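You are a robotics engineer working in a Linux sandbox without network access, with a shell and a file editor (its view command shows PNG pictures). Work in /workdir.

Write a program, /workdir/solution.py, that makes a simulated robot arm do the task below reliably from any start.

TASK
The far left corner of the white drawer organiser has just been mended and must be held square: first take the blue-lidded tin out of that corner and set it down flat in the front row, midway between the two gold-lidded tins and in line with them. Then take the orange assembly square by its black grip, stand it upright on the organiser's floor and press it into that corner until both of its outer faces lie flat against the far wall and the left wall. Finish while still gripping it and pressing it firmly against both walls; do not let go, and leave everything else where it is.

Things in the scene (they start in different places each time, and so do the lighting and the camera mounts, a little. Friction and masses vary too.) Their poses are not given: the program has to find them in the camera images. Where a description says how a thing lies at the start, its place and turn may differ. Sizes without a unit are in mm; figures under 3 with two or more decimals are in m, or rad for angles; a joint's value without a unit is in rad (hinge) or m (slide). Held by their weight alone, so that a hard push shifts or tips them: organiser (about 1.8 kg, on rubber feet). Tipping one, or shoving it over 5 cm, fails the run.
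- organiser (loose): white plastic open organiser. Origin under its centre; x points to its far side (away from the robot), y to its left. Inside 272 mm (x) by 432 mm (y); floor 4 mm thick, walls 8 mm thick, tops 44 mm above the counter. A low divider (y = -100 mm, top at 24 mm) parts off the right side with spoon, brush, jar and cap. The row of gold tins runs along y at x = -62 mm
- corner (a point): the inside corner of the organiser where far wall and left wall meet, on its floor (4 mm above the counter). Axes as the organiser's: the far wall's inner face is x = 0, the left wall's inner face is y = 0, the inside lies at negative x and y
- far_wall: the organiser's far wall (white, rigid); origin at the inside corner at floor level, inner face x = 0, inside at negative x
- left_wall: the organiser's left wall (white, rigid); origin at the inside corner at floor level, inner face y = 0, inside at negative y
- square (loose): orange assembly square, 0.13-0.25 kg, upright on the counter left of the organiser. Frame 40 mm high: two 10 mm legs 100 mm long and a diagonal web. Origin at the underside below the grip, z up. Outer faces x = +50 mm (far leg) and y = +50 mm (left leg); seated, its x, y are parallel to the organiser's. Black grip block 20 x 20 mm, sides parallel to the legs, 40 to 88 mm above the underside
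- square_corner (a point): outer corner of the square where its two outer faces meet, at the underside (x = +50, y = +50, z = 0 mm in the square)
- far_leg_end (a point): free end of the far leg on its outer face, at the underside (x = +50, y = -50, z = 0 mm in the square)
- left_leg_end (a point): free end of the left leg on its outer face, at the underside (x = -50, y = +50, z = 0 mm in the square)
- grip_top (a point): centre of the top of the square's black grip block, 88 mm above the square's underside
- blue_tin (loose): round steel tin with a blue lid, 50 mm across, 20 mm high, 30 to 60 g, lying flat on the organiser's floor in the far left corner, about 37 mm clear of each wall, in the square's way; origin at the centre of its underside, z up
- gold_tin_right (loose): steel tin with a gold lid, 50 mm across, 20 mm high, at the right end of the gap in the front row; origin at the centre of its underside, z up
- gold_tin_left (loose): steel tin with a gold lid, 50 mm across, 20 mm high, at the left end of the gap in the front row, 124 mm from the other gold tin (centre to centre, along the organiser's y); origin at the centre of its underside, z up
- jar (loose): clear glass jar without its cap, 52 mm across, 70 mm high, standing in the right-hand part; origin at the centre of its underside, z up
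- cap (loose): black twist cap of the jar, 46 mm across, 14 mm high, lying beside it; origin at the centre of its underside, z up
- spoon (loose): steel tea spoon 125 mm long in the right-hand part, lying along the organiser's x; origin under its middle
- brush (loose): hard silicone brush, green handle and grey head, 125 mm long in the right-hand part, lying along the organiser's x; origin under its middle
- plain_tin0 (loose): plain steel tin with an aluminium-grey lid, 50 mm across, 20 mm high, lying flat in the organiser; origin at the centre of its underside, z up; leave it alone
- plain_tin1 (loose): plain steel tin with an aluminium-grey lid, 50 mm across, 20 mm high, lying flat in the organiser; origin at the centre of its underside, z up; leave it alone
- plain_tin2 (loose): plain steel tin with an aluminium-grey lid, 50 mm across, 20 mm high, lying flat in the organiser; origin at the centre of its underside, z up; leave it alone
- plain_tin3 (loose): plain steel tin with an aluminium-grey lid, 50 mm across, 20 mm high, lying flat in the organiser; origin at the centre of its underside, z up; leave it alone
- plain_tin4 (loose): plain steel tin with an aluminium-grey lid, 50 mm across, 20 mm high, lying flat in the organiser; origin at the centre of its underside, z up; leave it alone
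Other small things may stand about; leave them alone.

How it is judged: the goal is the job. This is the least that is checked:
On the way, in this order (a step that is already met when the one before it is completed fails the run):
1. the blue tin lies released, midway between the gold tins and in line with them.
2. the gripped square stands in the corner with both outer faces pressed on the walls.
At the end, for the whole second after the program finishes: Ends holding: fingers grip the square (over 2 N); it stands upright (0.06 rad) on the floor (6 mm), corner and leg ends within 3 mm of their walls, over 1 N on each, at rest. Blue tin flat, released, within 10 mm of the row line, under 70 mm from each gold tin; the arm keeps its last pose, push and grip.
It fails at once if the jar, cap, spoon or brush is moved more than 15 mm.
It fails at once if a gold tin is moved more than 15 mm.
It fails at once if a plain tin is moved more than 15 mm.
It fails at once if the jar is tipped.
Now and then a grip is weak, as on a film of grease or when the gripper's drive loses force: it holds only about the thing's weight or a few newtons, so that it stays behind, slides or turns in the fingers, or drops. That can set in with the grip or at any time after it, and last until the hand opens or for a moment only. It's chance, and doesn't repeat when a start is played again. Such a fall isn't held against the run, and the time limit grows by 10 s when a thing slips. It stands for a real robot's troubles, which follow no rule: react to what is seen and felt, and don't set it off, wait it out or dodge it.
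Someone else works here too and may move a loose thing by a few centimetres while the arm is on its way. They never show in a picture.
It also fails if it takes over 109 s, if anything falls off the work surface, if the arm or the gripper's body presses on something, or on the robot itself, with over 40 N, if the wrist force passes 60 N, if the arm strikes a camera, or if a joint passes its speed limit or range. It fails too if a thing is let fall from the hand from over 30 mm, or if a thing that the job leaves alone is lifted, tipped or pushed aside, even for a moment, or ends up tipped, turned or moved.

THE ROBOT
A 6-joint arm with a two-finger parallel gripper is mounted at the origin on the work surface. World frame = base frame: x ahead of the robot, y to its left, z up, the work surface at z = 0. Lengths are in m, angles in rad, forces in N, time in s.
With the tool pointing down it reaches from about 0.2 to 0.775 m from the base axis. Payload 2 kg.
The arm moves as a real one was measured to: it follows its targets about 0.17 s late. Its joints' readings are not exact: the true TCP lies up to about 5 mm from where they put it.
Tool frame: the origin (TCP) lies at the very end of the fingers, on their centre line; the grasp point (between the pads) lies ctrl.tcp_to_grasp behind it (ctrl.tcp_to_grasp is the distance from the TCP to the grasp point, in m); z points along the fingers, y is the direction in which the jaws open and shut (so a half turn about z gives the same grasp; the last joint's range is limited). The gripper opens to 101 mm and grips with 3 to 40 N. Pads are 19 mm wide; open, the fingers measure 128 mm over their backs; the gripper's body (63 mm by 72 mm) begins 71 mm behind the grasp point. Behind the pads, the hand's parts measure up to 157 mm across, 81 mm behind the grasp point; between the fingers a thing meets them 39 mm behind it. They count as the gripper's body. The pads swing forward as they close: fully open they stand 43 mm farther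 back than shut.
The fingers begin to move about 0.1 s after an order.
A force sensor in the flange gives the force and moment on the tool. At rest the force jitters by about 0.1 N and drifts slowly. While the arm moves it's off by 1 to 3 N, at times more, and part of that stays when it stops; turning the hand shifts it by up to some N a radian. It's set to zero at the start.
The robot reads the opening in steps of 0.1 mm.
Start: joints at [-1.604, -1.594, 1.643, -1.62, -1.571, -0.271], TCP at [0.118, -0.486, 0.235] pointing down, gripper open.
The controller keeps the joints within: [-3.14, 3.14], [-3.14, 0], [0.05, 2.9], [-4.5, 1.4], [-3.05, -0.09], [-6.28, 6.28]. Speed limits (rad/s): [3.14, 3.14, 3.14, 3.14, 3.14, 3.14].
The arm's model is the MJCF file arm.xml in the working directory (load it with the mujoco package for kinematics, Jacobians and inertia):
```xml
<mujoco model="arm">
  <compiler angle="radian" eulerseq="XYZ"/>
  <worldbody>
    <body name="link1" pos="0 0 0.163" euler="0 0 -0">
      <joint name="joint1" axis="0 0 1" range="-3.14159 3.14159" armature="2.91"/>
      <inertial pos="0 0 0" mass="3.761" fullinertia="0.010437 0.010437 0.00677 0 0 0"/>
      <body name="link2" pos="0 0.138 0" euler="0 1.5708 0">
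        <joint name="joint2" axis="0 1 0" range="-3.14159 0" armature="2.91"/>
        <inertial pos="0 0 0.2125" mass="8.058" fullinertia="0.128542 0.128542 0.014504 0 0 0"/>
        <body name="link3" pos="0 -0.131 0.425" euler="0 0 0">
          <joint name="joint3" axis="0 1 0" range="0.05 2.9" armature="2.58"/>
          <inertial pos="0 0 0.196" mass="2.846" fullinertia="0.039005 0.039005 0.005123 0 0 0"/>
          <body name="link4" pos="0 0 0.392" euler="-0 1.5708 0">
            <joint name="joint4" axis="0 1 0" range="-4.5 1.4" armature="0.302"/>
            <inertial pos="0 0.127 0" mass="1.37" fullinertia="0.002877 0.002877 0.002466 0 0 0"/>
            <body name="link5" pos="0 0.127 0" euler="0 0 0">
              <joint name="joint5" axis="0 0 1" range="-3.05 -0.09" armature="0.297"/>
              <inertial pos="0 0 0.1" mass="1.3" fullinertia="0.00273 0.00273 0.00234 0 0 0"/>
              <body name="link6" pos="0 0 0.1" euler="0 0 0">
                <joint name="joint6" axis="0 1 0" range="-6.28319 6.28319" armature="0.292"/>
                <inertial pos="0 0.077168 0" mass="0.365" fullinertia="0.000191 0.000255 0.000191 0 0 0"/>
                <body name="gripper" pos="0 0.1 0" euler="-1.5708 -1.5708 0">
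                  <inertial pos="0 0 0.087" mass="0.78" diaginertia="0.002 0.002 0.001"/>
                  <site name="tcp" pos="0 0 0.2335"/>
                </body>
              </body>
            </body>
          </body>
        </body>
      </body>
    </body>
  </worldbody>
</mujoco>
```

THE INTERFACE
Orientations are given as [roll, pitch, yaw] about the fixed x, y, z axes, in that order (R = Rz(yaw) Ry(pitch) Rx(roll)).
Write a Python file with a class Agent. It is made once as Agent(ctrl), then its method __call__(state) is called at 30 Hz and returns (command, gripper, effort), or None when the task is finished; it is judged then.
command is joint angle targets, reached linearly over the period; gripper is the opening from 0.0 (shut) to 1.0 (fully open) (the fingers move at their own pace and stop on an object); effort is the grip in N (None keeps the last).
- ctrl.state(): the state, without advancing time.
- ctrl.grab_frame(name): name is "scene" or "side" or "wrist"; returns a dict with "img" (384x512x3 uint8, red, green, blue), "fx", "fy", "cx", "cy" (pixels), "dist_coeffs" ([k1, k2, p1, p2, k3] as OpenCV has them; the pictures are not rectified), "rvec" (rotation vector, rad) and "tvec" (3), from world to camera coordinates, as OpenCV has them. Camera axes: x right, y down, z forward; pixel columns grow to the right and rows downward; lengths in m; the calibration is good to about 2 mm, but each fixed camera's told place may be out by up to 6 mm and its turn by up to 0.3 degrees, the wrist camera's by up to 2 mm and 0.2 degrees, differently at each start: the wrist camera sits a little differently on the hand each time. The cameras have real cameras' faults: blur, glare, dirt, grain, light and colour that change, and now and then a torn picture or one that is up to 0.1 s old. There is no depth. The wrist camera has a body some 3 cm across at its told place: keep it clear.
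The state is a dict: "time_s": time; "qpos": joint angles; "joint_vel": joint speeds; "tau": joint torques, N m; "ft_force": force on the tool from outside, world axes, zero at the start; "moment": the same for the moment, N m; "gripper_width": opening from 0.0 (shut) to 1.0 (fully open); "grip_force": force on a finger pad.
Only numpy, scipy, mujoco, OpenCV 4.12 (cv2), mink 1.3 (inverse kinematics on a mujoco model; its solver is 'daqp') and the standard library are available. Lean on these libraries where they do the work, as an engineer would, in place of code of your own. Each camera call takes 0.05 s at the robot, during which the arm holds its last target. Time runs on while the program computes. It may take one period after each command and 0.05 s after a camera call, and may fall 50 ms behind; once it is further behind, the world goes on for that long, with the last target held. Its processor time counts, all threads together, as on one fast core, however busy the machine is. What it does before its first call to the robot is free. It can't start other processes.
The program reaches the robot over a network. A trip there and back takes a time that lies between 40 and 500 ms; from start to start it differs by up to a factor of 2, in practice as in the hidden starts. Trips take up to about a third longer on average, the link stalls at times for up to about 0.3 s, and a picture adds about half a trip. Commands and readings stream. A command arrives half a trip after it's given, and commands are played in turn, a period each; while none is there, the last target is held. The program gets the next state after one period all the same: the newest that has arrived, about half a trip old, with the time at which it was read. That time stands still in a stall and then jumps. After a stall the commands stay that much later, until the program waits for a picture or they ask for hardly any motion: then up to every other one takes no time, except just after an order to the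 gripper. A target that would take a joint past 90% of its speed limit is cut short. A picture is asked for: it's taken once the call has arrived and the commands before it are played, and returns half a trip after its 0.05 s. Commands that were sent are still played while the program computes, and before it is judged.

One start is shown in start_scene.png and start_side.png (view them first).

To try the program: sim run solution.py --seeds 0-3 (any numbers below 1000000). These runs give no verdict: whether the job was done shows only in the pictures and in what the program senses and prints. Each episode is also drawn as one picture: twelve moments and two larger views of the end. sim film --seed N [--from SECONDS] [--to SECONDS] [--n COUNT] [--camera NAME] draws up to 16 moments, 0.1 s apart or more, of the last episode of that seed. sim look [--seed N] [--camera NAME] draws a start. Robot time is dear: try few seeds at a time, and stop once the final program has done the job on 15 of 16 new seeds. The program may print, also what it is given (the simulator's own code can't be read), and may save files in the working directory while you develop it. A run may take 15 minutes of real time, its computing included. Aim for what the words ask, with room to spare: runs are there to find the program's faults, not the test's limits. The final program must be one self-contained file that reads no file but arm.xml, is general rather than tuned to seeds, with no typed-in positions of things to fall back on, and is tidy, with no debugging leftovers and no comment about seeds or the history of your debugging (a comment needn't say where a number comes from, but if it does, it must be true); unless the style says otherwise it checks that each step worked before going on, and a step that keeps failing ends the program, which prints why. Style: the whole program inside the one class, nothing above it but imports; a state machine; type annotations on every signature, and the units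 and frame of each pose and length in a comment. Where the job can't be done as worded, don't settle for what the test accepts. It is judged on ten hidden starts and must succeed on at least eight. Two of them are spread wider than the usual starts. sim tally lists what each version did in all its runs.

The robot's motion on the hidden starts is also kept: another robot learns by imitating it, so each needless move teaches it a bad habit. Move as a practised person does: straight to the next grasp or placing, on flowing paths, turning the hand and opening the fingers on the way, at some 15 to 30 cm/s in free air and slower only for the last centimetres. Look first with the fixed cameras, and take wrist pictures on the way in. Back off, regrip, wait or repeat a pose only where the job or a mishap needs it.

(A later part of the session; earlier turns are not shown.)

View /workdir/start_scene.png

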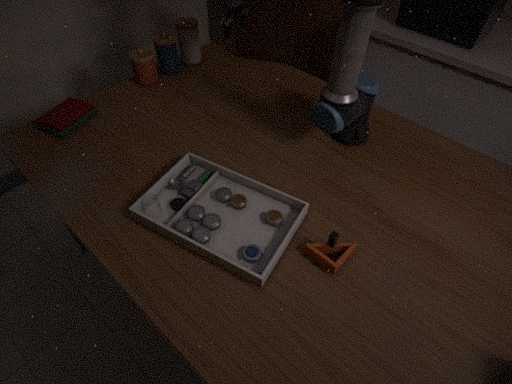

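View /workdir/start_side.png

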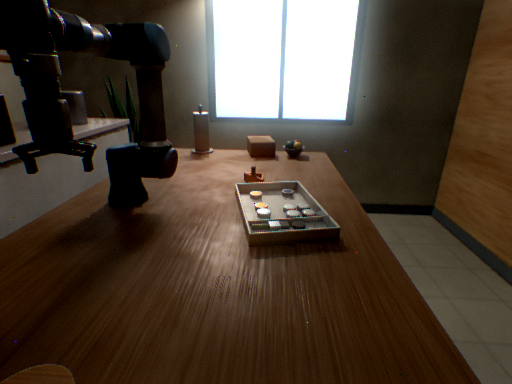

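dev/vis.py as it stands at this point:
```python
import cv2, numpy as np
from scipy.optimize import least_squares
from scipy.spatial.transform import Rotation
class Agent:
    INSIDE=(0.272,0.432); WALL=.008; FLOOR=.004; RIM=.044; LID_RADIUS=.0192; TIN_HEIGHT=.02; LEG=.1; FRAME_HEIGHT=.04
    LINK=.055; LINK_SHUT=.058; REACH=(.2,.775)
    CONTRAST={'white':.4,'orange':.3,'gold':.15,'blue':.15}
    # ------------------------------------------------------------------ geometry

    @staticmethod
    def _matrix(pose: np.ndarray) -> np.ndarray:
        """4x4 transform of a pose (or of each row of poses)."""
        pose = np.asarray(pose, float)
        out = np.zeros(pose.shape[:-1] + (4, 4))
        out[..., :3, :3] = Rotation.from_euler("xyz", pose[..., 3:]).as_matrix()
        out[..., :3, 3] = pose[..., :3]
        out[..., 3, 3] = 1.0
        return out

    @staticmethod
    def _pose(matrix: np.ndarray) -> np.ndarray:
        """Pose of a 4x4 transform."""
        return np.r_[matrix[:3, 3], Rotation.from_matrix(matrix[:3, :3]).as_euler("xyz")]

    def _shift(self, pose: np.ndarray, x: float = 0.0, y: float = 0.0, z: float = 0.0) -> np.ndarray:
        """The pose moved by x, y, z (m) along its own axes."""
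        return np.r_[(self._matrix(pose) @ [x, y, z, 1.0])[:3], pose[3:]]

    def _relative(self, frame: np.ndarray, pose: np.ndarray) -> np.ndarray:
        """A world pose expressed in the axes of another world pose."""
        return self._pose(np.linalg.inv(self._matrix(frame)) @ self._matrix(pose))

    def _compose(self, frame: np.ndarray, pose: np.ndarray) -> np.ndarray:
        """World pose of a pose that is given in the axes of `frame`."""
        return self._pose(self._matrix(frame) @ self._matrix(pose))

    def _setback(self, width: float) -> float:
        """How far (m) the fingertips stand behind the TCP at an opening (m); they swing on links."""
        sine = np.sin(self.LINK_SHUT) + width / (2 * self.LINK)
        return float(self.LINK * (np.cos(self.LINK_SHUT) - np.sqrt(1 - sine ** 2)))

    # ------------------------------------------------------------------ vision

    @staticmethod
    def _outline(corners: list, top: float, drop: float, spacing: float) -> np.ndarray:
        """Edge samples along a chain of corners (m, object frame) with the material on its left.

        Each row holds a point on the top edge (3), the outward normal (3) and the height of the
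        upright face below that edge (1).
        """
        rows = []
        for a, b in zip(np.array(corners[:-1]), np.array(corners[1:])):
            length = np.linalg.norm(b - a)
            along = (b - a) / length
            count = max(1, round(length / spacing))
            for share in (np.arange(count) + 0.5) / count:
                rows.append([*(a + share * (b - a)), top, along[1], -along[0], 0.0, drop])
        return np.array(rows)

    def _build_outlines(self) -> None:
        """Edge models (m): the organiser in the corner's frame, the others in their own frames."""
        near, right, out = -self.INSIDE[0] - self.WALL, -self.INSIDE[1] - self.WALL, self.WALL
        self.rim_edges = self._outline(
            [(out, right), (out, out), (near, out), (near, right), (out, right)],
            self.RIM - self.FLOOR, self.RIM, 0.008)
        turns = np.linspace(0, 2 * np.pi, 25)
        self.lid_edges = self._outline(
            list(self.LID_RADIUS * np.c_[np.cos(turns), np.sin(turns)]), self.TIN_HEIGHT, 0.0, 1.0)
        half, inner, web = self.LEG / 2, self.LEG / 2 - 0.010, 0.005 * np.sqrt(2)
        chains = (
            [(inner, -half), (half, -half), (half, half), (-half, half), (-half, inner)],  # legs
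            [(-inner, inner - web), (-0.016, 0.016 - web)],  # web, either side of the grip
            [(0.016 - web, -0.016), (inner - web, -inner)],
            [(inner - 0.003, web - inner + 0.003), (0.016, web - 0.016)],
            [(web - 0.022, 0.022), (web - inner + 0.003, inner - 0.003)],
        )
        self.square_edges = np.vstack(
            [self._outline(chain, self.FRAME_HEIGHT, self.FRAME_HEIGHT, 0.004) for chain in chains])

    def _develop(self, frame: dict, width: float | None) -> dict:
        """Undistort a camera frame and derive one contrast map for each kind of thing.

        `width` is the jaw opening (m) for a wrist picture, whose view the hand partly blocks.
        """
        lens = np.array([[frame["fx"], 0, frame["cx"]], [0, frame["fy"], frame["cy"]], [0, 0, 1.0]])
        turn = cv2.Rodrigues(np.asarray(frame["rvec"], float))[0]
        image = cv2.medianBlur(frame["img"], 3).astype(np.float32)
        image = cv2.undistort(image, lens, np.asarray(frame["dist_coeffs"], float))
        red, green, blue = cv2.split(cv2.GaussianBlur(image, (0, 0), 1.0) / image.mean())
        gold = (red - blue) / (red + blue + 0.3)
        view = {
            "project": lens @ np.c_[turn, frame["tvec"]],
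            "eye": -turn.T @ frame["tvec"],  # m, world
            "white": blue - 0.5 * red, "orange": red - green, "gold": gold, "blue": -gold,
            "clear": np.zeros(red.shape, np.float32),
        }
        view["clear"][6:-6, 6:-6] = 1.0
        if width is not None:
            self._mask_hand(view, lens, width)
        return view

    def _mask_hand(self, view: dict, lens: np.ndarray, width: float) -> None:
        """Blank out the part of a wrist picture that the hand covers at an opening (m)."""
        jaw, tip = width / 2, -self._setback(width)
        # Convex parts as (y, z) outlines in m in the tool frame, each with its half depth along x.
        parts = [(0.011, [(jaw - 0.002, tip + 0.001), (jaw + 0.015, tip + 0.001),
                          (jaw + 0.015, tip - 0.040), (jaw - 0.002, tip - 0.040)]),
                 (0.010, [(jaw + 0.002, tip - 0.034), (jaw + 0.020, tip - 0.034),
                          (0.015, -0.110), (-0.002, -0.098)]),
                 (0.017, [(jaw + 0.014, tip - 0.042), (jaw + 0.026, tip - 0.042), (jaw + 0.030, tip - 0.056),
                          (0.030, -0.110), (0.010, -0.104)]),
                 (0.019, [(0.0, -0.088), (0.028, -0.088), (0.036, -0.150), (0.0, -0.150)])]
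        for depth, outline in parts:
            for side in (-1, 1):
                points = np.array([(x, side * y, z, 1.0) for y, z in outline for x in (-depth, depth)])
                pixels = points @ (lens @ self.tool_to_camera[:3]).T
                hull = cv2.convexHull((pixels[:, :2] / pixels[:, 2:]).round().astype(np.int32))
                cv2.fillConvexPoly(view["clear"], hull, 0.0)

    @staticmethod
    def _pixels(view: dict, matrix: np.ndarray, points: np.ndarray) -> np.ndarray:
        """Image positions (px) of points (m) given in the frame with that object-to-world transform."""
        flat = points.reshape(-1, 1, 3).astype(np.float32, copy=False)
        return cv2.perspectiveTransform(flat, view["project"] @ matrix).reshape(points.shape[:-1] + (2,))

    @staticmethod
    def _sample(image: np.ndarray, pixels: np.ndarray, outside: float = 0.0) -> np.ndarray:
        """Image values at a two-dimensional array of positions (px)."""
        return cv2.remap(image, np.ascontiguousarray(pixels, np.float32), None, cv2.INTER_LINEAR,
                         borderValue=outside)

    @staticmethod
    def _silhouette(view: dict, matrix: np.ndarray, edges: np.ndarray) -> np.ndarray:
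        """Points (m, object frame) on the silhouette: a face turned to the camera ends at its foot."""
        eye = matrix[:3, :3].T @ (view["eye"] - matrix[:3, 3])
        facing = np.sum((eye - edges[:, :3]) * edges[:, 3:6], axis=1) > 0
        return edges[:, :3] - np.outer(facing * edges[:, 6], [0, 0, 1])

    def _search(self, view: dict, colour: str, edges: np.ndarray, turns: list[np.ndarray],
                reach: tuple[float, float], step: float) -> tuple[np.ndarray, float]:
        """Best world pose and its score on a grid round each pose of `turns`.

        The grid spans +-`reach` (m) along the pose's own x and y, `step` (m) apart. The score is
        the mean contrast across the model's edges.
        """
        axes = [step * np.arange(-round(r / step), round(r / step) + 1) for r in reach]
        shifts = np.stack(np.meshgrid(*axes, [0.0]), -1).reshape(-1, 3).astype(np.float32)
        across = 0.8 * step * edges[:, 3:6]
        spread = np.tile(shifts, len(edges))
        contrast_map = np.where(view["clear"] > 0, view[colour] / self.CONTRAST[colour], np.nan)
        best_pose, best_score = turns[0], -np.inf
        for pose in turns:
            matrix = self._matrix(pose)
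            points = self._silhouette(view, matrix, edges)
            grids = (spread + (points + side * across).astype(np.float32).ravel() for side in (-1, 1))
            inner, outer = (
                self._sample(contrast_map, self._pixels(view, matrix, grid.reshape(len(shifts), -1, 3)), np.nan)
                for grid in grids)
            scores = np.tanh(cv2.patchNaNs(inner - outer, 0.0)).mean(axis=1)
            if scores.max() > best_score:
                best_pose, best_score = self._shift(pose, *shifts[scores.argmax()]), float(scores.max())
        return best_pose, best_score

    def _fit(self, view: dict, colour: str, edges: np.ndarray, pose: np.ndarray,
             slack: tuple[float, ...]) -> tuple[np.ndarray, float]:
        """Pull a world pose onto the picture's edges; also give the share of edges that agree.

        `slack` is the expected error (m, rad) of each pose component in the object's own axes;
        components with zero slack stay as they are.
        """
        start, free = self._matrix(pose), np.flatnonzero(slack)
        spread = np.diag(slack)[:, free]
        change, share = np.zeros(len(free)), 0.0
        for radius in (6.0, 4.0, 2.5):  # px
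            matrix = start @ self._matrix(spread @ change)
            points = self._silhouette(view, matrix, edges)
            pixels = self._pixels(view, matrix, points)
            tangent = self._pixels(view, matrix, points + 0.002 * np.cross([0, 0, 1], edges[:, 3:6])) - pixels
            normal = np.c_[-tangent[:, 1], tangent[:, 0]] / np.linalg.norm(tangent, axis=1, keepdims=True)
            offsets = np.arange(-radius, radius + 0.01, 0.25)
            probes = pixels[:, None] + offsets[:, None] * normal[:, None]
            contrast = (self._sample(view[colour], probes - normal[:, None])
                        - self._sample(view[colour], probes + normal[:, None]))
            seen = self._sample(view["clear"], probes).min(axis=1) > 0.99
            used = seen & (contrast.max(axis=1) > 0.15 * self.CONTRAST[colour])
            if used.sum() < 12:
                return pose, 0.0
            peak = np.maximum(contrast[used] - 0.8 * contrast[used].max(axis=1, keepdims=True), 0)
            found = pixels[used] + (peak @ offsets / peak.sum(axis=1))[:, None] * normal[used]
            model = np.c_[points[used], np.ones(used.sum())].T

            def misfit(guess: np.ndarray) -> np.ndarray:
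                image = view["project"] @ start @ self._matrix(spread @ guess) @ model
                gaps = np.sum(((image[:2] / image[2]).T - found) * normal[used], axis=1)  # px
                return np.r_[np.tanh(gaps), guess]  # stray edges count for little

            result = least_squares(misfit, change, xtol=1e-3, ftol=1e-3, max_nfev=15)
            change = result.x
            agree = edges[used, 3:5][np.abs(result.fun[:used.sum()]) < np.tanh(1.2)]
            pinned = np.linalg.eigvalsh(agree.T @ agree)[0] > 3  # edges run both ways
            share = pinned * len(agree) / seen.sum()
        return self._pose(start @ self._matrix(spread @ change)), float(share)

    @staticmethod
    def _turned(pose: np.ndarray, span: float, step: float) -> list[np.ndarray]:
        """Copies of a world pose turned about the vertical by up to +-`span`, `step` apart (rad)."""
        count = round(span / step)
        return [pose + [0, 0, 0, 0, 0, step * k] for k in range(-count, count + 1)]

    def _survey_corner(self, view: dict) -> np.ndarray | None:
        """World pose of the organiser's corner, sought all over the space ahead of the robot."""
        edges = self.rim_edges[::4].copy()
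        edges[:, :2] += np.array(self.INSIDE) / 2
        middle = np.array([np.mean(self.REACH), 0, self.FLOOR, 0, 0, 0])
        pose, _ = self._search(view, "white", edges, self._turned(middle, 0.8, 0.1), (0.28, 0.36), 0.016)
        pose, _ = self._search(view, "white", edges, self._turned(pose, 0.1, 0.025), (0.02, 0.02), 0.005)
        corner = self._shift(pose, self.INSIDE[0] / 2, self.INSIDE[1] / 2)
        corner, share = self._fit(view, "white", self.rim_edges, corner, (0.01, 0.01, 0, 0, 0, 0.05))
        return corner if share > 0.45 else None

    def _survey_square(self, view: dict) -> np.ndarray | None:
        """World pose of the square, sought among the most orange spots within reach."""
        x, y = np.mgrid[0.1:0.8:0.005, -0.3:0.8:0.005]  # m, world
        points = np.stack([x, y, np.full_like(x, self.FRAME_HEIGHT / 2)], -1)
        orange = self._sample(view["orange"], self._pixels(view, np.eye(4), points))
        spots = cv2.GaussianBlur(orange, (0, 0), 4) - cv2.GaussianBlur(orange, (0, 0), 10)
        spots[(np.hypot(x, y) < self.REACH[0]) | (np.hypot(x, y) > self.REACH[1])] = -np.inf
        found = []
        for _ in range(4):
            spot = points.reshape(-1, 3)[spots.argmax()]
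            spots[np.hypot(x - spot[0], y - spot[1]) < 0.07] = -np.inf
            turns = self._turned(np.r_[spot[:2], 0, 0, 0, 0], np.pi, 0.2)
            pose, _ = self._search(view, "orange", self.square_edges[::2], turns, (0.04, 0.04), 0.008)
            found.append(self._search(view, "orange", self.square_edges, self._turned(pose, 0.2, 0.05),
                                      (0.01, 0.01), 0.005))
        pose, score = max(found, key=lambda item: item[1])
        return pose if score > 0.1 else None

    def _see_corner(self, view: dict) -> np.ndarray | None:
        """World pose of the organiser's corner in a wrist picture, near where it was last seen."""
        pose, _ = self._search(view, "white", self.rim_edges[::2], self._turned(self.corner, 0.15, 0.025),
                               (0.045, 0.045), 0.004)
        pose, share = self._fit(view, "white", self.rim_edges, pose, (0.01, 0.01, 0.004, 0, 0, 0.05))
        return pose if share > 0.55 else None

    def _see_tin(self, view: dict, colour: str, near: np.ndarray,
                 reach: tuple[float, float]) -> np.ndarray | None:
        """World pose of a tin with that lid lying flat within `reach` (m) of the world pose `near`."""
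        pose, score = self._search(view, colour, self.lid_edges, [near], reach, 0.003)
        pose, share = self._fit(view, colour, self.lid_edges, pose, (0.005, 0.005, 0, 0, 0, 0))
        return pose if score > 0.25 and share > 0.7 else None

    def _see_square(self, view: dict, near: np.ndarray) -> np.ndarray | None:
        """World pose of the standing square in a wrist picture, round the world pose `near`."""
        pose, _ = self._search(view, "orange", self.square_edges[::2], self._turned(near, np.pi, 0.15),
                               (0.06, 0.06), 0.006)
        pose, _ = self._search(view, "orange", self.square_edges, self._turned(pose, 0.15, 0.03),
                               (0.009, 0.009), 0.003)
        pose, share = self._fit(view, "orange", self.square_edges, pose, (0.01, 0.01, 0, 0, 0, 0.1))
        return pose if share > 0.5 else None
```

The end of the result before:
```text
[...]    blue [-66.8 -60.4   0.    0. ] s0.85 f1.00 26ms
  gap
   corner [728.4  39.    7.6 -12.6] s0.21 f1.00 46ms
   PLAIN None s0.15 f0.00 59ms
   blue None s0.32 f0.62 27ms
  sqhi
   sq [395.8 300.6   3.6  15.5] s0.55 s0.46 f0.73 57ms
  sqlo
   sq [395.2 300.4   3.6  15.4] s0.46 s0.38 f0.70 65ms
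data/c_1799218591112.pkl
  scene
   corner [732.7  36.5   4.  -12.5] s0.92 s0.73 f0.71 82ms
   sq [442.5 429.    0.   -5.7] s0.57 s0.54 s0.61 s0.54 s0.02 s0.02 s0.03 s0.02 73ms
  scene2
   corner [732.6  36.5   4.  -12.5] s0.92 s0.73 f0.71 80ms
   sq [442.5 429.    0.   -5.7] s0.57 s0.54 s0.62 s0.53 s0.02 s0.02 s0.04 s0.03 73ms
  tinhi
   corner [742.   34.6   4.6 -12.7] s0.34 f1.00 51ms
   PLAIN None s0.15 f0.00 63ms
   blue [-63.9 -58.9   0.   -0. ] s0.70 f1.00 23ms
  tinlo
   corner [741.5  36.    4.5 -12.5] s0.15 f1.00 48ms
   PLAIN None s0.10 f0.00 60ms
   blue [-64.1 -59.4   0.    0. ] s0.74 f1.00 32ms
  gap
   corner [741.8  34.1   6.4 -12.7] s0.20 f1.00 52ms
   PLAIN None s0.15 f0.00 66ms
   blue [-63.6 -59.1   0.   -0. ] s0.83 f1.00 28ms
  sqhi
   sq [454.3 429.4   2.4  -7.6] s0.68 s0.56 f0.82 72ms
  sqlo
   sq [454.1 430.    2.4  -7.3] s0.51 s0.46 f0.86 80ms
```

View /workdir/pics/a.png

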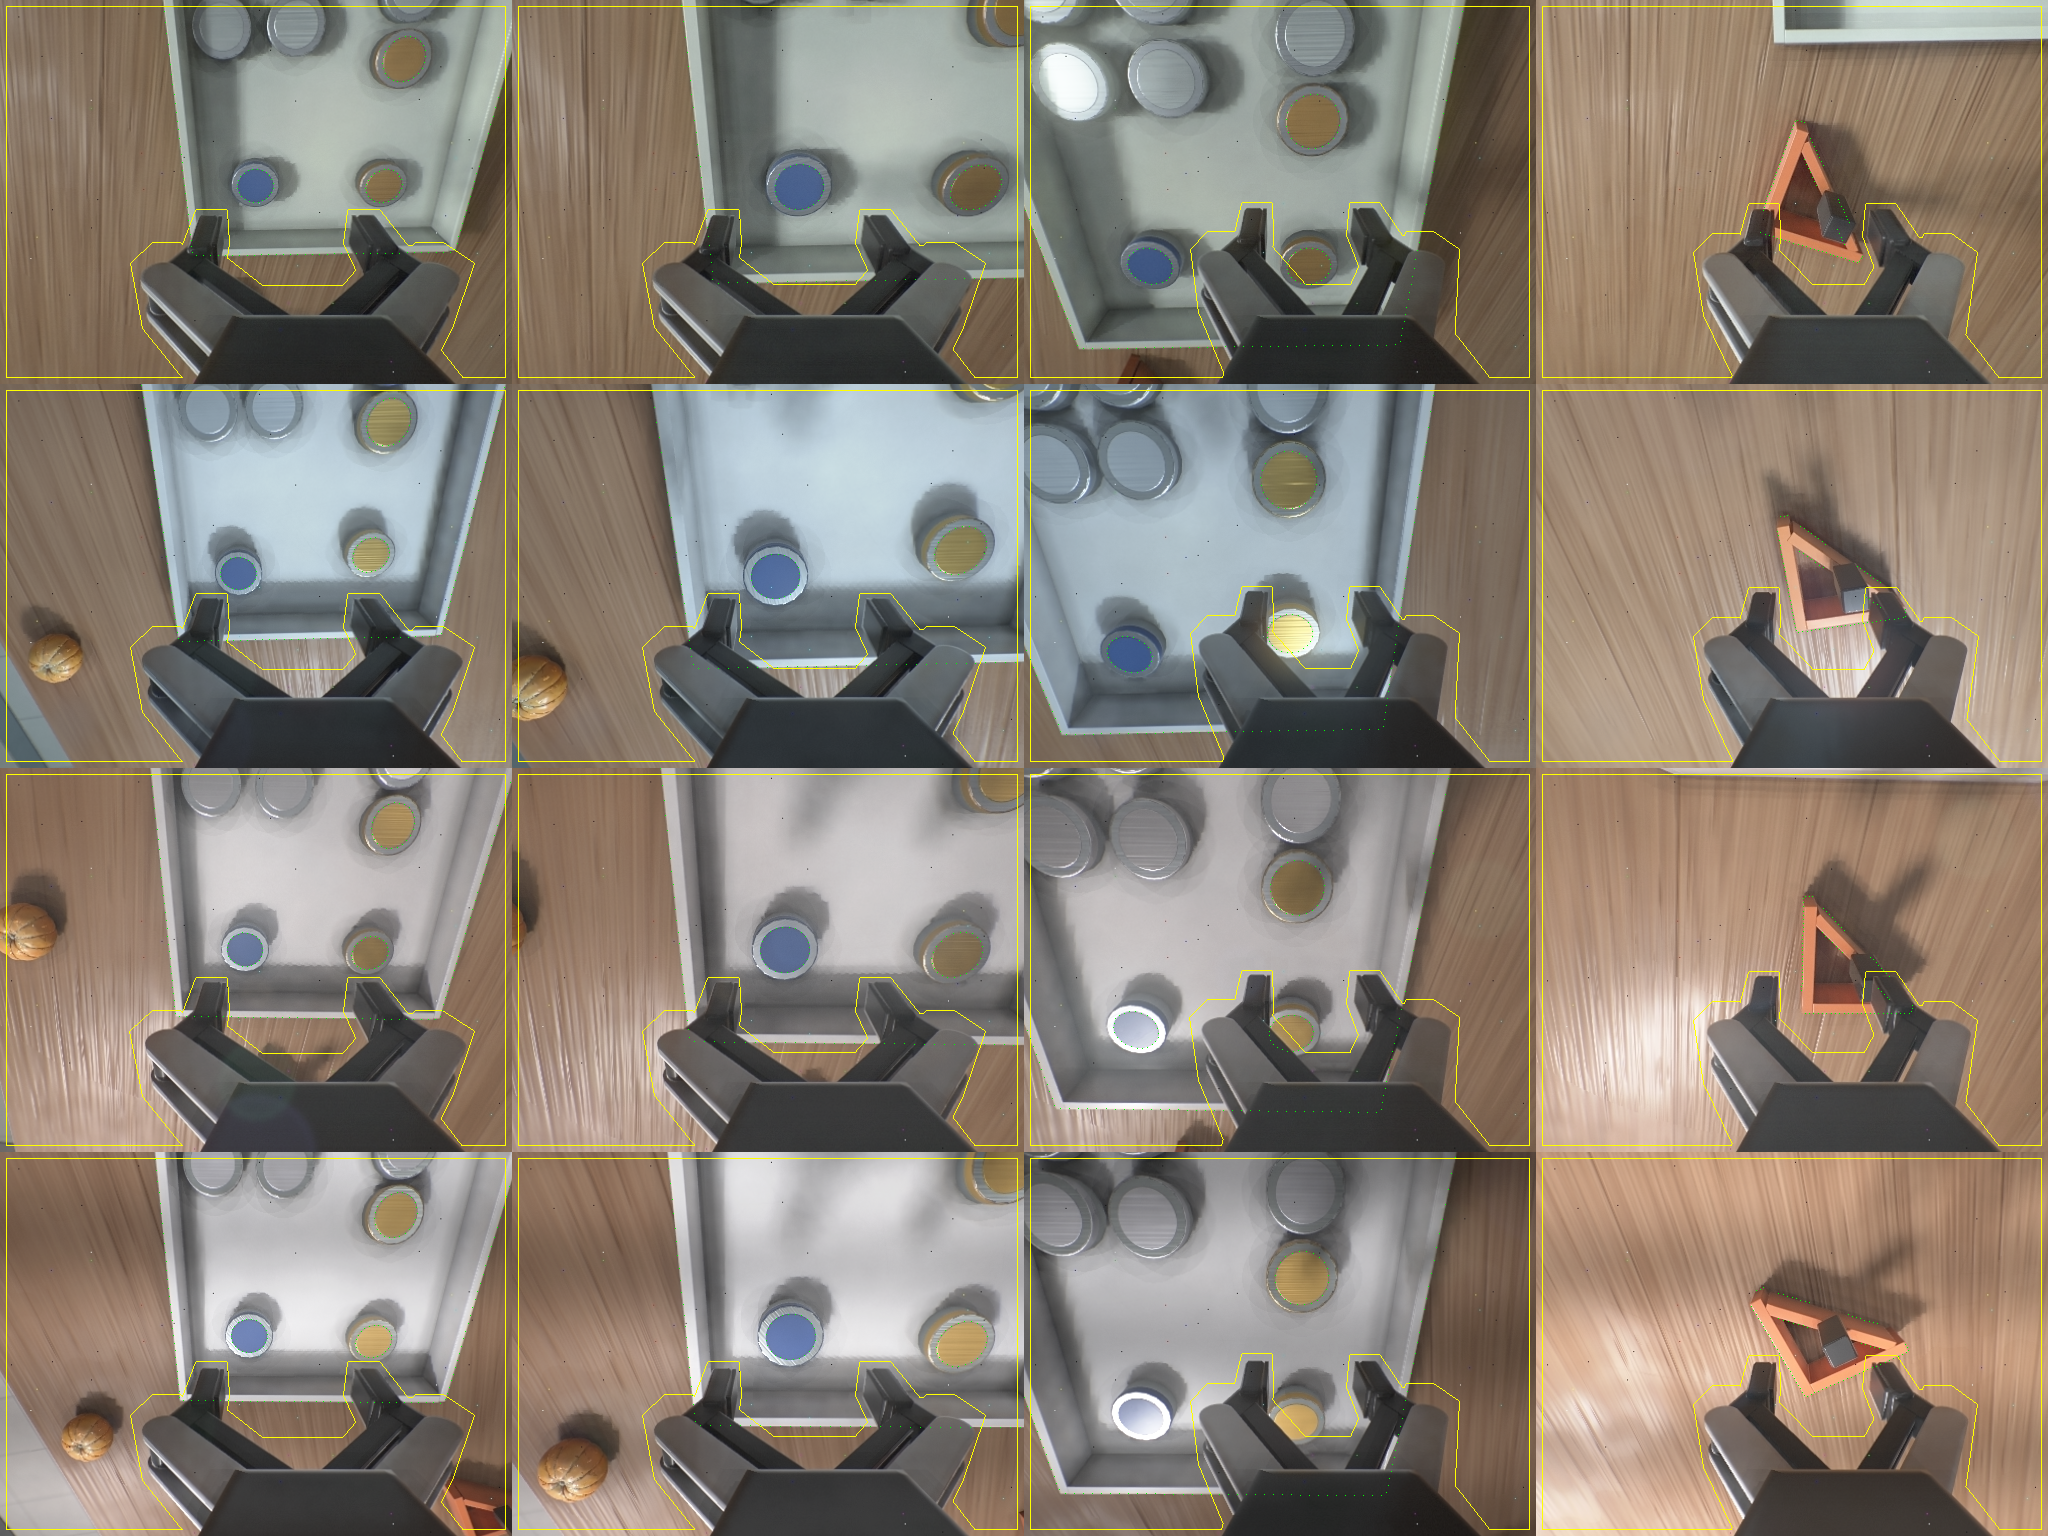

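```bash
cd /workdir; cat > dev/top.txt <<'E'
from collections import Counter, deque
from collections.abc import Callable, Generator
from typing import Any

import cv2
import mink
import mujoco
import numpy as np
from scipy.ndimage import uniform_filter1d
from scipy.optimize import least_squares
from scipy.spatial.transform import Rotation


class Agent:
    """Moves the blue tin into the gold row, then presses the square into the organiser's corner.

    A state machine: each state is a generator that yields one command per control period and
    returns the name of the next state.

    Lengths are in m, angles in rad, forces in N and times in s. A pose is the array
    [x, y, z, roll, pitch, yaw], in the world frame unless said otherwise. The corner frame lies in
    the organiser's far left inside corner, on its floor, with the organiser's axes. The hand frame
    lies at the TCP with z up along the fingers and the jaws moving along x.
    """

    # What a state or motion yields: joint targets (rad), opening (0 to 1) and grip (N).
    Steps = Generator[tuple[np.ndarray, float, float], None, Any]

    # The things, in m.
    INSIDE = (0.272, 0.432)  # the organiser's inside, along its x and y
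    WALL = 0.008  # wall thickness
    FLOOR = 0.004  # the organiser's floor above the counter
    RIM = 0.044  # wall tops above the counter
    ROW_X = -0.198  # the row of gold tins, corner frame
    ROW_GAP = 0.124  # between the gold tins' centres
    TIN_WIDTH = 0.050
    TIN_HEIGHT = 0.020
    LID_RADIUS = 0.0192  # the coloured disc on a lid
    LEG = 0.100  # the square's legs
    FRAME_HEIGHT = 0.040  # the square's orange frame
    GRIP_WIDTH = 0.020  # the square's black grip

    # The robot.
    PERIOD = 1 / 30  # s
    REACH = (0.2, 0.775)  # m from the base axis
    FULL_OPENING = 0.101  # m
    LINK = 0.055  # m, the link that a finger swings on
    LINK_SHUT = 0.058  # rad, that link's angle to the tool axis with the jaws shut
    TOOL_IN_HAND = np.array([[0.0, -1, 0, 0], [-1, 0, 0, 0], [0, 0, -1, 0], [0, 0, 0, 1]])

    # How the job is done.
    SPEED = 0.28  # m/s in free air
    CREEP = 0.05  # m/s for the last centimetres
    ACCELERATION = 0.8  # m/s^2
    TURN_ARM = 0.2  # m of path that a turn of 1 rad counts for
    BUMP = 9.0  # N of unexpected force that stops a move
    TIN_OPENING = 0.072  # m
    TIN_GRIP = 15.0  # N
    TIN_LIFT = 0.027  # m, the carried tin's underside above the floor
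    SQUARE_OPENING = 0.055  # m
    SQUARE_GRIP = 40.0  # N
    SQUARE_HOLD = 0.045  # m, the TCP above the square's underside
    SQUARE_LIFT = 0.066  # m, the carried square's underside above the organiser's floor
    PUSH = np.array([6.0, 6.0, 2.5])  # N on the far wall, the left wall and the floor
    CONTRAST = {"white": 0.4, "orange": 0.3, "gold": 0.15, "blue": 0.15}  # of a clear edge in each map
    TRIES = 5  # how often a state may be entered

    def __init__(self, ctrl: Any) -> None:
        self.ctrl = ctrl
        model = mujoco.MjModel.from_xml_path("arm.xml")
        self.arm = mink.Configuration(model)  # at the commanded joint angles
        self.gauge = mink.Configuration(model)  # at the measured joint angles
        self.task = mink.FrameTask("tcp", "site", position_cost=1.0, orientation_cost=0.3)
        self.limits = [mink.ConfigurationLimit(model)]
        self._build_outlines()

        self.state = ctrl.state()
        self.forces: deque[np.ndarray] = deque([self.state["ft_force"]], maxlen=4)  # N, world
        self.arm.update(self.state["qpos"])
        self.hand = self._measured_hand()  # commanded world pose of the hand frame
        self.opening = self.FULL_OPENING  # m, commanded
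        self.effort = self.TIN_GRIP  # N, commanded
        self.tool_to_camera = np.eye(4)  # m, taken from each wrist picture's calibration

        self.corner: np.ndarray | None = None  # world pose of the corner frame
        self.tin: np.ndarray | None = None  # world pose of the blue tin
        self.gap: np.ndarray | None = None  # pose midway between the gold tins, corner frame
        self.square: np.ndarray | None = None  # world pose of the square where it last stood
        self.held: np.ndarray | None = None  # pose of the gripped square, hand frame
        self.trouble = ""  # why the last step that failed did so
        self.machine = self._run()

    def __call__(self, state: dict) -> tuple[np.ndarray, float, float] | None:
        self.state = state
        self.forces.append(state["ft_force"])
        return next(self.machine, None)

    def _run(self) -> Steps:
        """Step from state to state until the job is done or one state keeps failing."""
        states = {
            "survey": self._survey, "find_tin": self._find_tin, "pick_tin": self._pick_tin,
            "place_tin": self._place_tin, "check_tin": self._check_tin,
            "find_square": self._find_square, "seek_square": self._seek_square,
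            "pick_square": self._pick_square, "carry_square": self._carry_square,
            "lower_square": self._lower_square, "press_square": self._press_square,
            "set_square_down": self._set_square_down,
        }
        name, self.visits = "survey", Counter()
        while name != "done":
            self.visits[name] += 1
            if self.visits[name] > self.TRIES:
                print(f"Giving up at '{name}': {self.trouble}.")
                return
            name = yield from states[name]()
        print("Done: the tin is in the row and the square is held against both walls.")

    def _retry(self, name: str, trouble: str) -> str:
        """Report a failed step and name the state that deals with it."""
        self.trouble = trouble
        print(f"{self.state['time_s']:.1f} s: {trouble}; going to '{name}'.")
        return name

    # ------------------------------------------------------------------ states

    def _survey(self) -> Steps:
        """Find the organiser and the square roughly with the scene camera."""
        view = self._look("scene")
        self.corner, self.square = self._survey_corner(view), self._survey_square(view)
        yield self._command()
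        if self.corner is None or self.square is None:
            return self._retry("survey", "the scene camera does not show both organiser and square")
        return "find_tin"

    def _find_tin(self) -> Steps:
        """Go over the organiser's left part and find the walls, the blue tin and the gap."""
        self.opening = self.TIN_OPENING
        aside = self._sidestep("find_tin")
        yield from self._travel(self._shift(self.corner, -0.088 + aside[0], -0.094 + aside[1], 0.135))
        return (yield from self._inspect_tins("find_tin"))

    def _inspect_tins(self, again: str) -> Steps:
        """Look at the tins and choose the next state; `again` is the state that looks once more."""
        view = yield from self._look_from_wrist()
        corner = self._see_corner(view)
        if corner is None:
            return self._retry(again, "the organiser's walls cannot be made out")
        self.corner = corner
        gap = self._see_gap(view)
        self.gap = self.gap if gap is None else gap
        self.tin = self._see_tin(view, "blue", self._shift(corner, -0.136, -0.13), (0.112, 0.106))
        if self.gap is None or self.tin is None:
            return self._retry(again, "the blue tin or a gold tin cannot be made out")
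        miss = self._relative(corner, self.tin)[:2] - self.gap[:2]  # m, corner frame
        if np.abs(miss).max() < 0.004:
            return "find_square"
        return "pick_tin" if again == "find_tin" else self._retry("pick_tin", "the tin lies off its place")

    def _pick_tin(self) -> Steps:
        """Come down round the blue tin and grip it."""
        grasp = self._shift(self.tin, z=self._tin_hold()) + [0, 0, 0, 0, 0, self._roomy_turn()]
        if not (yield from self._move([self._shift(grasp, z=0.045), grasp], creep=0.02)):
            return self._retry("find_tin", "the fingers met something on the way to the tin")
        if not (yield from self._grip(self.TIN_WIDTH, self.TIN_GRIP)):
            yield from self._release(self.TIN_OPENING)
            return self._retry("find_tin", "the fingers did not close on the tin")
        return "place_tin"

    def _place_tin(self) -> Steps:
        """Carry the tin low, into the gap through its open side, and let go on the floor."""
        goal = self._shift(self._compose(self.corner, self.gap), z=self._tin_hold())
        start = self._relative(goal, self.hand)
        path = [self.hand + [0, 0, self.TIN_LIFT, 0, 0, 0]]
        if start[0] > 0.08:
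            path.append(self._shift(goal, x=0.055, z=self.TIN_LIFT))
        path += [self._shift(goal, z=self.TIN_LIFT), goal]
        arrived = yield from self._move(path, creep=0.012, holding=self.TIN_WIDTH)
        yield from self._settle()
        held = self._holds(self.TIN_WIDTH)
        if held and not arrived:
            yield from self._move([goal], speed=self.CREEP / 2)
        yield from self._release(self.TIN_OPENING)
        return "check_tin" if held else self._retry("find_tin", "the tin slipped out of the fingers")

    def _check_tin(self) -> Steps:
        """Rise towards the square and check on the way that the tin lies midway in the row."""
        aside = self._sidestep("check_tin")
        above = self._shift(self._compose(self.corner, self.gap), 0.02 + aside[0], 0.035 + aside[1], 0.125)
        yield from self._travel(above)
        return (yield from self._inspect_tins("check_tin"))

    def _find_square(self) -> Steps:
        """Go over the square and measure where it stands now."""
        aside = self._sidestep("find_square")
        self.square[2] = self._support(self.square)
        above = self._shift(self.square, aside[0], aside[1] - 0.01, 0.125)
        yield from self._travel(above, self.SQUARE_OPENING)
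        square = self._see_square((yield from self._look_from_wrist()), self.square)
        if square is None:
            return self._retry("seek_square", "the square does not stand where it was expected")
        self.square = square
        return "pick_square"

    def _seek_square(self) -> Steps:
        """Look for the square afresh with the scene camera."""
        square = self._survey_square(self._look("scene"))
        self.square = self.square if square is None else square
        yield self._command()
        return "find_square"

    def _pick_square(self) -> Steps:
        """Come down round the square's grip and take hold of it."""
        grasp = self._shift(self.square, z=self.SQUARE_HOLD)
        if not (yield from self._move([self._shift(grasp, z=0.05), grasp], creep=0.015)):
            return self._retry("find_square", "the fingers met something on the way to the square")
        if not (yield from self._grip(self.GRIP_WIDTH, self.SQUARE_GRIP)):
            yield from self._release(self.SQUARE_OPENING)
            return self._retry("find_square", "the fingers did not close on the square's grip")
        self.held = np.array([0, 0, -self.SQUARE_HOLD, 0, 0, 0])
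        return "carry_square"

    def _carry_square(self) -> Steps:
        """Lift the square over the wall to above the corner and check how it hangs."""
        above = self._hand_for(self._seat(0.014, self.SQUARE_LIFT))
        lifted = np.r_[self.hand[:2], above[2], self.hand[3:]]
        yield from self._move([lifted, above], blend=0.025, holding=self.GRIP_WIDTH)
        for _ in range(3):
            view = yield from self._look_from_wrist()
            if not self._holds(self.GRIP_WIDTH):
                return self._lost_square()
            corner, held = self._see_corner(view), self._see_held(view)
            if corner is not None and held is not None:
                break
        self.corner = self.corner if corner is None else corner
        self.held = self.held if held is None else held
        if held is None or not self._sits_well(held):
            return self._retry("set_square_down", "the square has shifted in the fingers")
        return "lower_square"

    def _lost_square(self) -> str:
        self.opening = self.SQUARE_OPENING
        return self._retry("seek_square", "the square slipped out of the fingers")

    def _lower_square(self) -> Steps:
        """Lower the square to just above the floor and just short of both walls."""
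        path = [self._hand_for(self._seat(0.008, 0.03)), self._hand_for(self._seat(0.004, 0.004))]
        yield from self._move(path, creep=0.02, holding=self.GRIP_WIDTH)
        return "press_square"

    def _press_square(self) -> Steps:
        yield from self._settle()
        yield from self._wait(0.2)
        tare = np.mean(self.forces, axis=0)
        axes = self._matrix(self.corner)[:3, :3] * [1, 1, -1]
        for sel in ([0, 0, 1], [1, 1, 0]):
            go = np.array(sel, float)
            for _ in range(300):
                push = (tare - self.forces[-1]) @ axes
                go *= push < [4, 4, 2]
                if not go.any():
                    break
                self.hand[:3] += axes @ go * 0.0015 * self.PERIOD
                yield self._command()
            yield from self._wait(1.5)
        yield from self._wait(2)
        view = yield from self._look_from_wrist()
        self._see_corner(view), self._see_held(view)
        return "done"

    def _set_square_down(self) -> Steps:
        return "done"
        yield

    # ------------------------------------------------------------------ planning

    def _sidestep(self, name: str) -> np.ndarray:
        """Shift (m, along x and y) of a viewpoint that has been tried before, to get past a glint."""
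        return np.array([(0, 0), (-0.03, -0.01), (0.02, 0.01), (-0.04, 0.01), (0.02, -0.02)][self.visits[name] - 1])

    def _tin_hold(self) -> float:
        """Height (m) of the TCP above a gripped tin's underside, with the fingertips 5 mm up."""
        return 0.005 - self._setback(self.TIN_WIDTH)

    def _roomy_turn(self) -> float:
        """Least turn (rad) from the organiser's axes that keeps the open fingers off walls and gold tins."""
        tin = self._relative(self.corner, self.tin)[:2]
        golds = self.gap[:2] + [[0, -self.ROW_GAP / 2], [0, self.ROW_GAP / 2]]
        jaw = self.TIN_OPENING / 2
        fingers = np.array([(side * x, y) for side in (-1, 1) for x in (jaw, jaw + 0.0135)
                            for y in (-0.01, 0, 0.01)])  # m, hand frame

        def merit(turn: float) -> float:
            points = tin + fingers @ Rotation.from_euler("z", turn).as_matrix()[:2, :2].T
            to_golds = np.linalg.norm(points[:, None] - golds, axis=2).min() - self.TIN_WIDTH / 2
            room = min(-points.max(), points[:, 0].min() + self.INSIDE[0], to_golds)
            return min(room, 0.006) - 1e-4 * abs(turn)

        return max(np.linspace(-np.pi / 2, np.pi / 2, 13), key=merit)

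    def _support(self, pose: np.ndarray) -> float:
        """World height (m) of what lies under a world pose: the organiser's floor or the counter."""
        place = self._relative(self.corner, pose)[:2]
        inside = np.all((place < 0) & (place > -np.array(self.INSIDE)))
        return self.corner[2] - (0.0 if inside else self.FLOOR)

    def _seat(self, clear: float, height: float) -> np.ndarray:
        """World pose of the square `clear` (m) of both walls and `height` (m) above the floor."""
        return self._shift(self.corner, -self.LEG / 2 - clear, -self.LEG / 2 - clear, height)

    def _hand_for(self, square: np.ndarray) -> np.ndarray:
        """World pose of the upright hand that puts the gripped square at a world pose."""
        return self._shift(square, *-self.held[:3])

    def _sits_well(self, held: np.ndarray) -> bool:
        """Whether a pose of the square in the hand frame is upright and well within the pads."""
        return abs(held[3]) < 0.035 and abs(held[1]) < 0.007 and abs(held[2] + self.SQUARE_HOLD) < 0.01

    # ------------------------------------------------------------------ motion

    def _command(self) -> tuple[np.ndarray, float, float]:
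        """The command that takes the arm to `self.hand`."""
        self.task.set_target(mink.SE3.from_matrix(self._matrix(self.hand) @ self.TOOL_IN_HAND))
        for _ in range(2):
            self.arm.integrate_inplace(mink.solve_ik(self.arm, [self.task], 1.0, "daqp", limits=self.limits), 1.0)
        return self.arm.q, self.opening / self.FULL_OPENING, self.effort

    def _measured_hand(self) -> np.ndarray:
        """World pose of the hand frame according to the newest joint readings."""
        self.gauge.update(self.state["qpos"])
        return self._pose(self.gauge.get_transform_frame_to_world("tcp", "site").as_matrix() @ self.TOOL_IN_HAND)

    def _width(self) -> float:
        """Measured jaw opening (m)."""
        return self.state["gripper_width"] * self.FULL_OPENING

    def _holds(self, width: float) -> bool:
        """Whether the jaws stand on something of that width (m)."""
        return abs(self._width() - width) < 0.004

    def _trajectory(self, waypoints: list[np.ndarray], speed: float, creep: float, blend: float) -> np.ndarray:
        """Hand poses, one per period, from the present one through world poses to the last.

        Corners are rounded over `blend` (m), the speed stays below `speed` (m/s), and the last
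        `creep` (m) are done slowly.
        """
        scale = np.r_[1.0, 1.0, 1.0, [self.TURN_ARM] * 3]
        knots = np.array([self.hand, *waypoints])
        knots[:, 3:] = np.unwrap(knots[:, 3:], axis=0)
        knots *= scale
        curve, t = [knots[:1]], np.linspace(0, 1, 20)[:, None]
        for before, here, after in zip(knots, knots[1:], knots[2:]):
            entry, leave = (here + (other - here) * min(0.5, blend / (np.linalg.norm(other - here) + 1e-9))
                            for other in (before, after))
            curve.append((1 - t) ** 2 * entry + 2 * t * (1 - t) * here + t ** 2 * leave)
        curve = np.vstack([*curve, knots[-1:]])
        along = np.r_[0, np.cumsum(np.linalg.norm(np.diff(curve, axis=0), axis=1))]
        if along[-1] < 1e-4:
            return knots[-1:] / scale

        s, step = np.linspace(0, along[-1], int(along[-1] / 0.002) + 4, retstep=True)
        path = np.column_stack([np.interp(s, along, axis) for axis in curve.T])
        bend = np.linalg.norm(np.gradient(np.gradient(path, step, axis=0), step, axis=0), axis=1)
        limit = np.minimum(speed, np.sqrt(self.ACCELERATION / (bend + 1e-6)))
        limit[s > s[-1] - creep] = min(speed, self.CREEP)
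        limit[[0, -1]] = 0.0
        pace = np.sqrt(np.min(limit ** 2 + 2 * self.ACCELERATION * np.abs(s[:, None] - s), axis=1))
        times = np.r_[0, np.cumsum(2 * step / (pace[1:] + pace[:-1]))]
        ticks = np.arange(-self.PERIOD, times[-1] + 3 * self.PERIOD, self.PERIOD)
        poses = np.column_stack([np.interp(ticks, times, axis) for axis in path.T])
        return uniform_filter1d(poses, 5, axis=0, mode="nearest") / scale

    def _move(self, waypoints: list[np.ndarray], speed: float = SPEED, creep: float = 0.0, blend: float = 0.04,
              holding: float | None = None) -> Steps:
        """Move through world poses; stop and give False on a bump or if a thing `holding` (m) wide is lost."""
        tare = np.mean(self.forces, axis=0)
        for pose in self._trajectory(waypoints, speed, creep, blend):
            if np.linalg.norm(self.forces[-1] - tare) > self.BUMP + 100:
                return False
            if holding is not None and not self._holds(holding):
                return False
            self.hand = pose
            yield self._command()
        return True

    def _travel(self, goal: np.ndarray, opening: float | None = None) -> Steps:
        """Take the empty hand to a high world pose, rising out of whatever it is in first."""
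        self.opening = opening or self.opening
        path = [goal]
        if self.hand[2] < goal[2] - 0.03:
            path.insert(0, np.r_[self.hand[:2], goal[2] - 0.03, self.hand[3:]])
        yield from self._move(path)

    def _wait(self, seconds: float, until: Callable[[], bool] = lambda: False) -> Steps:
        """Hold still for that long, or until the condition is met; tell whether it was."""
        for _ in range(round(seconds / self.PERIOD)):
            if until():
                return True
            yield self._command()
        return until()

    def _settle(self) -> Steps:
        """Hold still until the readings show that the arm has caught up with its target."""
        yield from self._wait(1.5, lambda: np.linalg.norm(self._measured_hand()[:3] - self.hand[:3]) < 0.0005)

    def _grip(self, width: float, effort: float) -> Steps:
        """Close on a thing of that width (m) with `effort` (N); tell whether it is held."""
        self.opening, self.effort = width - 0.012, effort
        yield from self._wait(2.0, lambda: self._width() < width - 0.005 or (
            self._holds(width) and self.state["grip_force"] > effort / 2))
        return self._holds(width)

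    def _release(self, opening: float) -> Steps:
        """Open the jaws to `opening` (m) and wait until they are clear of what they held."""
        clear = min(self._width() + 0.006, opening - 0.002)
        self.opening = opening
        yield from self._wait(1.5, lambda: self._width() > clear)

    # ------------------------------------------------------------------ pictures

    def _look(self, camera: str) -> dict:
        """Take a picture and prepare it for the searches."""
        frame = self.ctrl.grab_frame(camera)
        self.state = self.ctrl.state()
        self.forces.extend([self.state["ft_force"]] * self.forces.maxlen)
        if camera != "wrist":
            return self._develop(frame, None)
        to_camera = np.eye(4)
        to_camera[:3] = np.c_[cv2.Rodrigues(np.asarray(frame["rvec"], float))[0], frame["tvec"]]
        self.tool_to_camera = to_camera @ self._matrix(self.hand) @ self.TOOL_IN_HAND
        return self._develop(frame, self._width())

    def _look_from_wrist(self) -> Steps:
        """Let the arm run out, then take a wrist picture."""
        yield from self._wait(0.2)
        return self._look("wrist")

E
cat > dev/tail.txt <<'E'

    def _see_gap(self, view: dict) -> np.ndarray | None:
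        """Pose midway between the two gold tins, in the corner frame."""
        left = self._see_tin(view, "gold", self._shift(self.corner, self.ROW_X, -0.07), (0.03, 0.05))
        if left is None:
            return None
        right = self._see_tin(view, "gold", self._shift(left, y=-self.ROW_GAP), (0.03, 0.03))
        return None if right is None else self._relative(self.corner, (left + right) / 2)

    def _see_held(self, view: dict) -> np.ndarray | None:
        """Pose of the gripped square in the hand frame; it can slide and swing between the pads."""
        pads = self._shift(self.hand, z=self.ctrl.tcp_to_grasp)
        hang = self.SQUARE_HOLD + self.ctrl.tcp_to_grasp  # m, from the pads' centre to the underside
        turns = [self._shift(self._compose(pads, np.array([0, 0, 0, swing, 0, 0])), z=-hang - slide)
                 for swing in np.arange(-0.6, 0.31, 0.05) for slide in np.arange(-0.006, 0.037, 0.006)]
        pose, _ = self._search(view, "orange", self.square_edges, turns, (0.003, 0.009), 0.003)
        pose, share = self._fit(view, "orange", self.square_edges, pose, (0.002, 0.005, 0.005, 0.05, 0, 0.003))
        return self._relative(self.hand, pose) if share > 0.5 else None
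E
python - <<'E'
s=open('dev/vision.txt').read()
a=s.index('        pose, _ = self._search(view, "white", edges, self._turned(pose, 0.1'); b=s.index('    def _survey_square')
s=s[:a]+'''        pose, score = self._search(view, "white", edges, self._turned(pose, 0.1, 0.025), (0.02, 0.02), 0.005)
        return self._shift(pose, self.INSIDE[0] / 2, self.INSIDE[1] / 2) if score > 0.2 else None

'''+s[b:]
s=s.replace('score > 0.25 and share > 0.7','score > 0.25 and share > 0.55')
open('solution.py','w').write(open('dev/top.txt').read()+s+open('dev/tail.txt').read())
E
cat > dev/wrap.txt <<'E'

import pickle as _pk, time as _tm
_Base=Agent
def _f(p): return None if p is None else np.round(np.asarray(p)*[1e3,1e3,1e3,57.3,57.3,57.3],1).tolist()
class Agent(_Base):
    def __init__(s,ctrl):
        s.L=[]; s.P=[]; s.name=''; s.sc=[]; s.fn='data/r_%d.pkl'%(_tm.time()*1000)
        class C:
            tcp_to_grasp=ctrl.tcp_to_grasp
            def state(_): return ctrl.state()
            def grab_frame(_,n):
                f=ctrl.grab_frame(n); s.P.append(dict(cam=n,name=s.name,F=f,st=ctrl.state(),hand=s.hand.copy(),corner=s.corner,square=s.square,held=s.held,gap=s.gap)); return f
        for n in 'survey find_tin pick_tin place_tin check_tin find_square seek_square pick_square carry_square lower_square press_square check_square set_square_down'.split():
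            if hasattr(_Base,'_'+n):
                def w(n=n):
                    s.name=n; s.T.append('%s@%.1f'%(n,s.state['time_s'])); return (yield from getattr(_Base,'_'+n)(s))
                setattr(s,'_'+n,w)
        for n in '_survey_corner _survey_square _see_corner _see_tin _see_square _see_held'.split():
            def w(*a,n=n,**k):
                s.sc.clear(); r=getattr(_Base,n)(s,*a,**k)
                q=s._relative(s.corner,r) if n=='_see_tin' and r is not None else r
                if VERB or r is None: print(' ',s.name,n,a[1] if n=='_see_tin' else '',_f(q),' '.join(s.sc))
                return r
            setattr(s,n,w)
        s.T=[]
        super().__init__(C())
    def _fit(s,*a,**k):
        r=super()._fit(*a,**k); s.sc.append('f%.2f'%r[1]); return r
    def _search(s,*a,**k):
        r=super()._search(*a,**k); s.sc.append('s%.2f'%r[1]); return r
    def __call__(s,st):
        r=super().__call__(st)
        if r is not None: r=HOOK(s,r)
        s.L.append(dict(st=st,hand=s.hand.copy(),name=s.name,op=s.opening,corner=s.corner,held=s.held))
        if r is None:
            print(' '.join(s.T)); print(s.fn); _pk.dump((s.L,s.P),open(s.fn,'wb'))
        return r
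VERB=True
def HOOK(s,r): return r
E
cat > dev/go.sh <<'E'
#!/bin/bash
cd /workdir; cat solution.py dev/wrap.txt $2 > dev/run.py; sim run dev/run.py --seeds $1
E
chmod +x dev/go.sh; dev/go.sh 1
```

```text
seed 1: ran (17.42 s, 0.18 s of it while the program computed)
  peaks (forces smoothed over 0.04 s; joint_speed as a share of its limit): {'wrist_N': 5.62, 'joint_speed': 0.29}
  printed:
      survey _survey_corner  [580.1, 280.3, 4.0, 0.0, 0.0, 12.9] s0.94 s0.79
      survey _survey_square  [514.0, 398.6, 0.0, 0.0, 0.0, -5.7] s0.73 s0.66 s0.68 s0.65 s0.16 s0.12 s0.47 s0.40
      find_tin _see_corner  [580.1, 281.5, 4.4, 0.0, 0.0, 13.0] s0.27 f1.00
      find_tin _see_tin gold [-199.5, -63.5, 0.0, 0.0, 0.0, -0.0] s0.83 f1.00
      find_tin _see_tin gold [-199.5, -188.1, 0.0, 0.0, 0.0, -0.0] s0.92 f1.00
      find_tin _see_tin blue [-62.4, -66.1, 0.0, 0.0, 0.0, -0.0] s0.78 f1.00
      check_tin _see_corner  [580.3, 280.6, 6.0, 0.0, 0.0, 13.1] s0.34 f1.00
      check_tin _see_tin gold [-199.2, -62.7, 0.0, 0.0, 0.0, -0.0] s0.84 f1.00
      check_tin _see_tin gold [-199.5, -186.9, 0.0, 0.0, 0.0, -0.0] s0.94 f1.00
      check_tin _see_tin blue [-198.8, -125.4, 0.0, 0.0, 0.0, -0.0] s0.75 f1.00
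      find_square _see_square  [515.0, 402.9, 2.0, 0.0, 0.0, -7.9] s0.59 s0.48 f0.85
      carry_square _see_corner  [579.8, 279.7, 5.8, 0.0, 0.0, 13.0] s0.19 f0.93
      carry_square _see_held  [3.3, 15.9, -50.6, 19.9, -0.0, 0.0] s0.35 f0.61
    16.0 s: the square has shifted in the fingers; going to 'set_square_down'.
    Done: the tin is in the row and the square is held against both walls.
    survey@0.0 find_tin@0.3 pick_tin@4.2 place_tin@6.1 check_tin@8.4 find_square@10.1 pick_square@12.1 carry_square@13.8 set_square_down@16.0
    data/r_1799219167179.pkl
seed 1 drawn, picture: /workdir/pics/film_8_1.png
1 run
```

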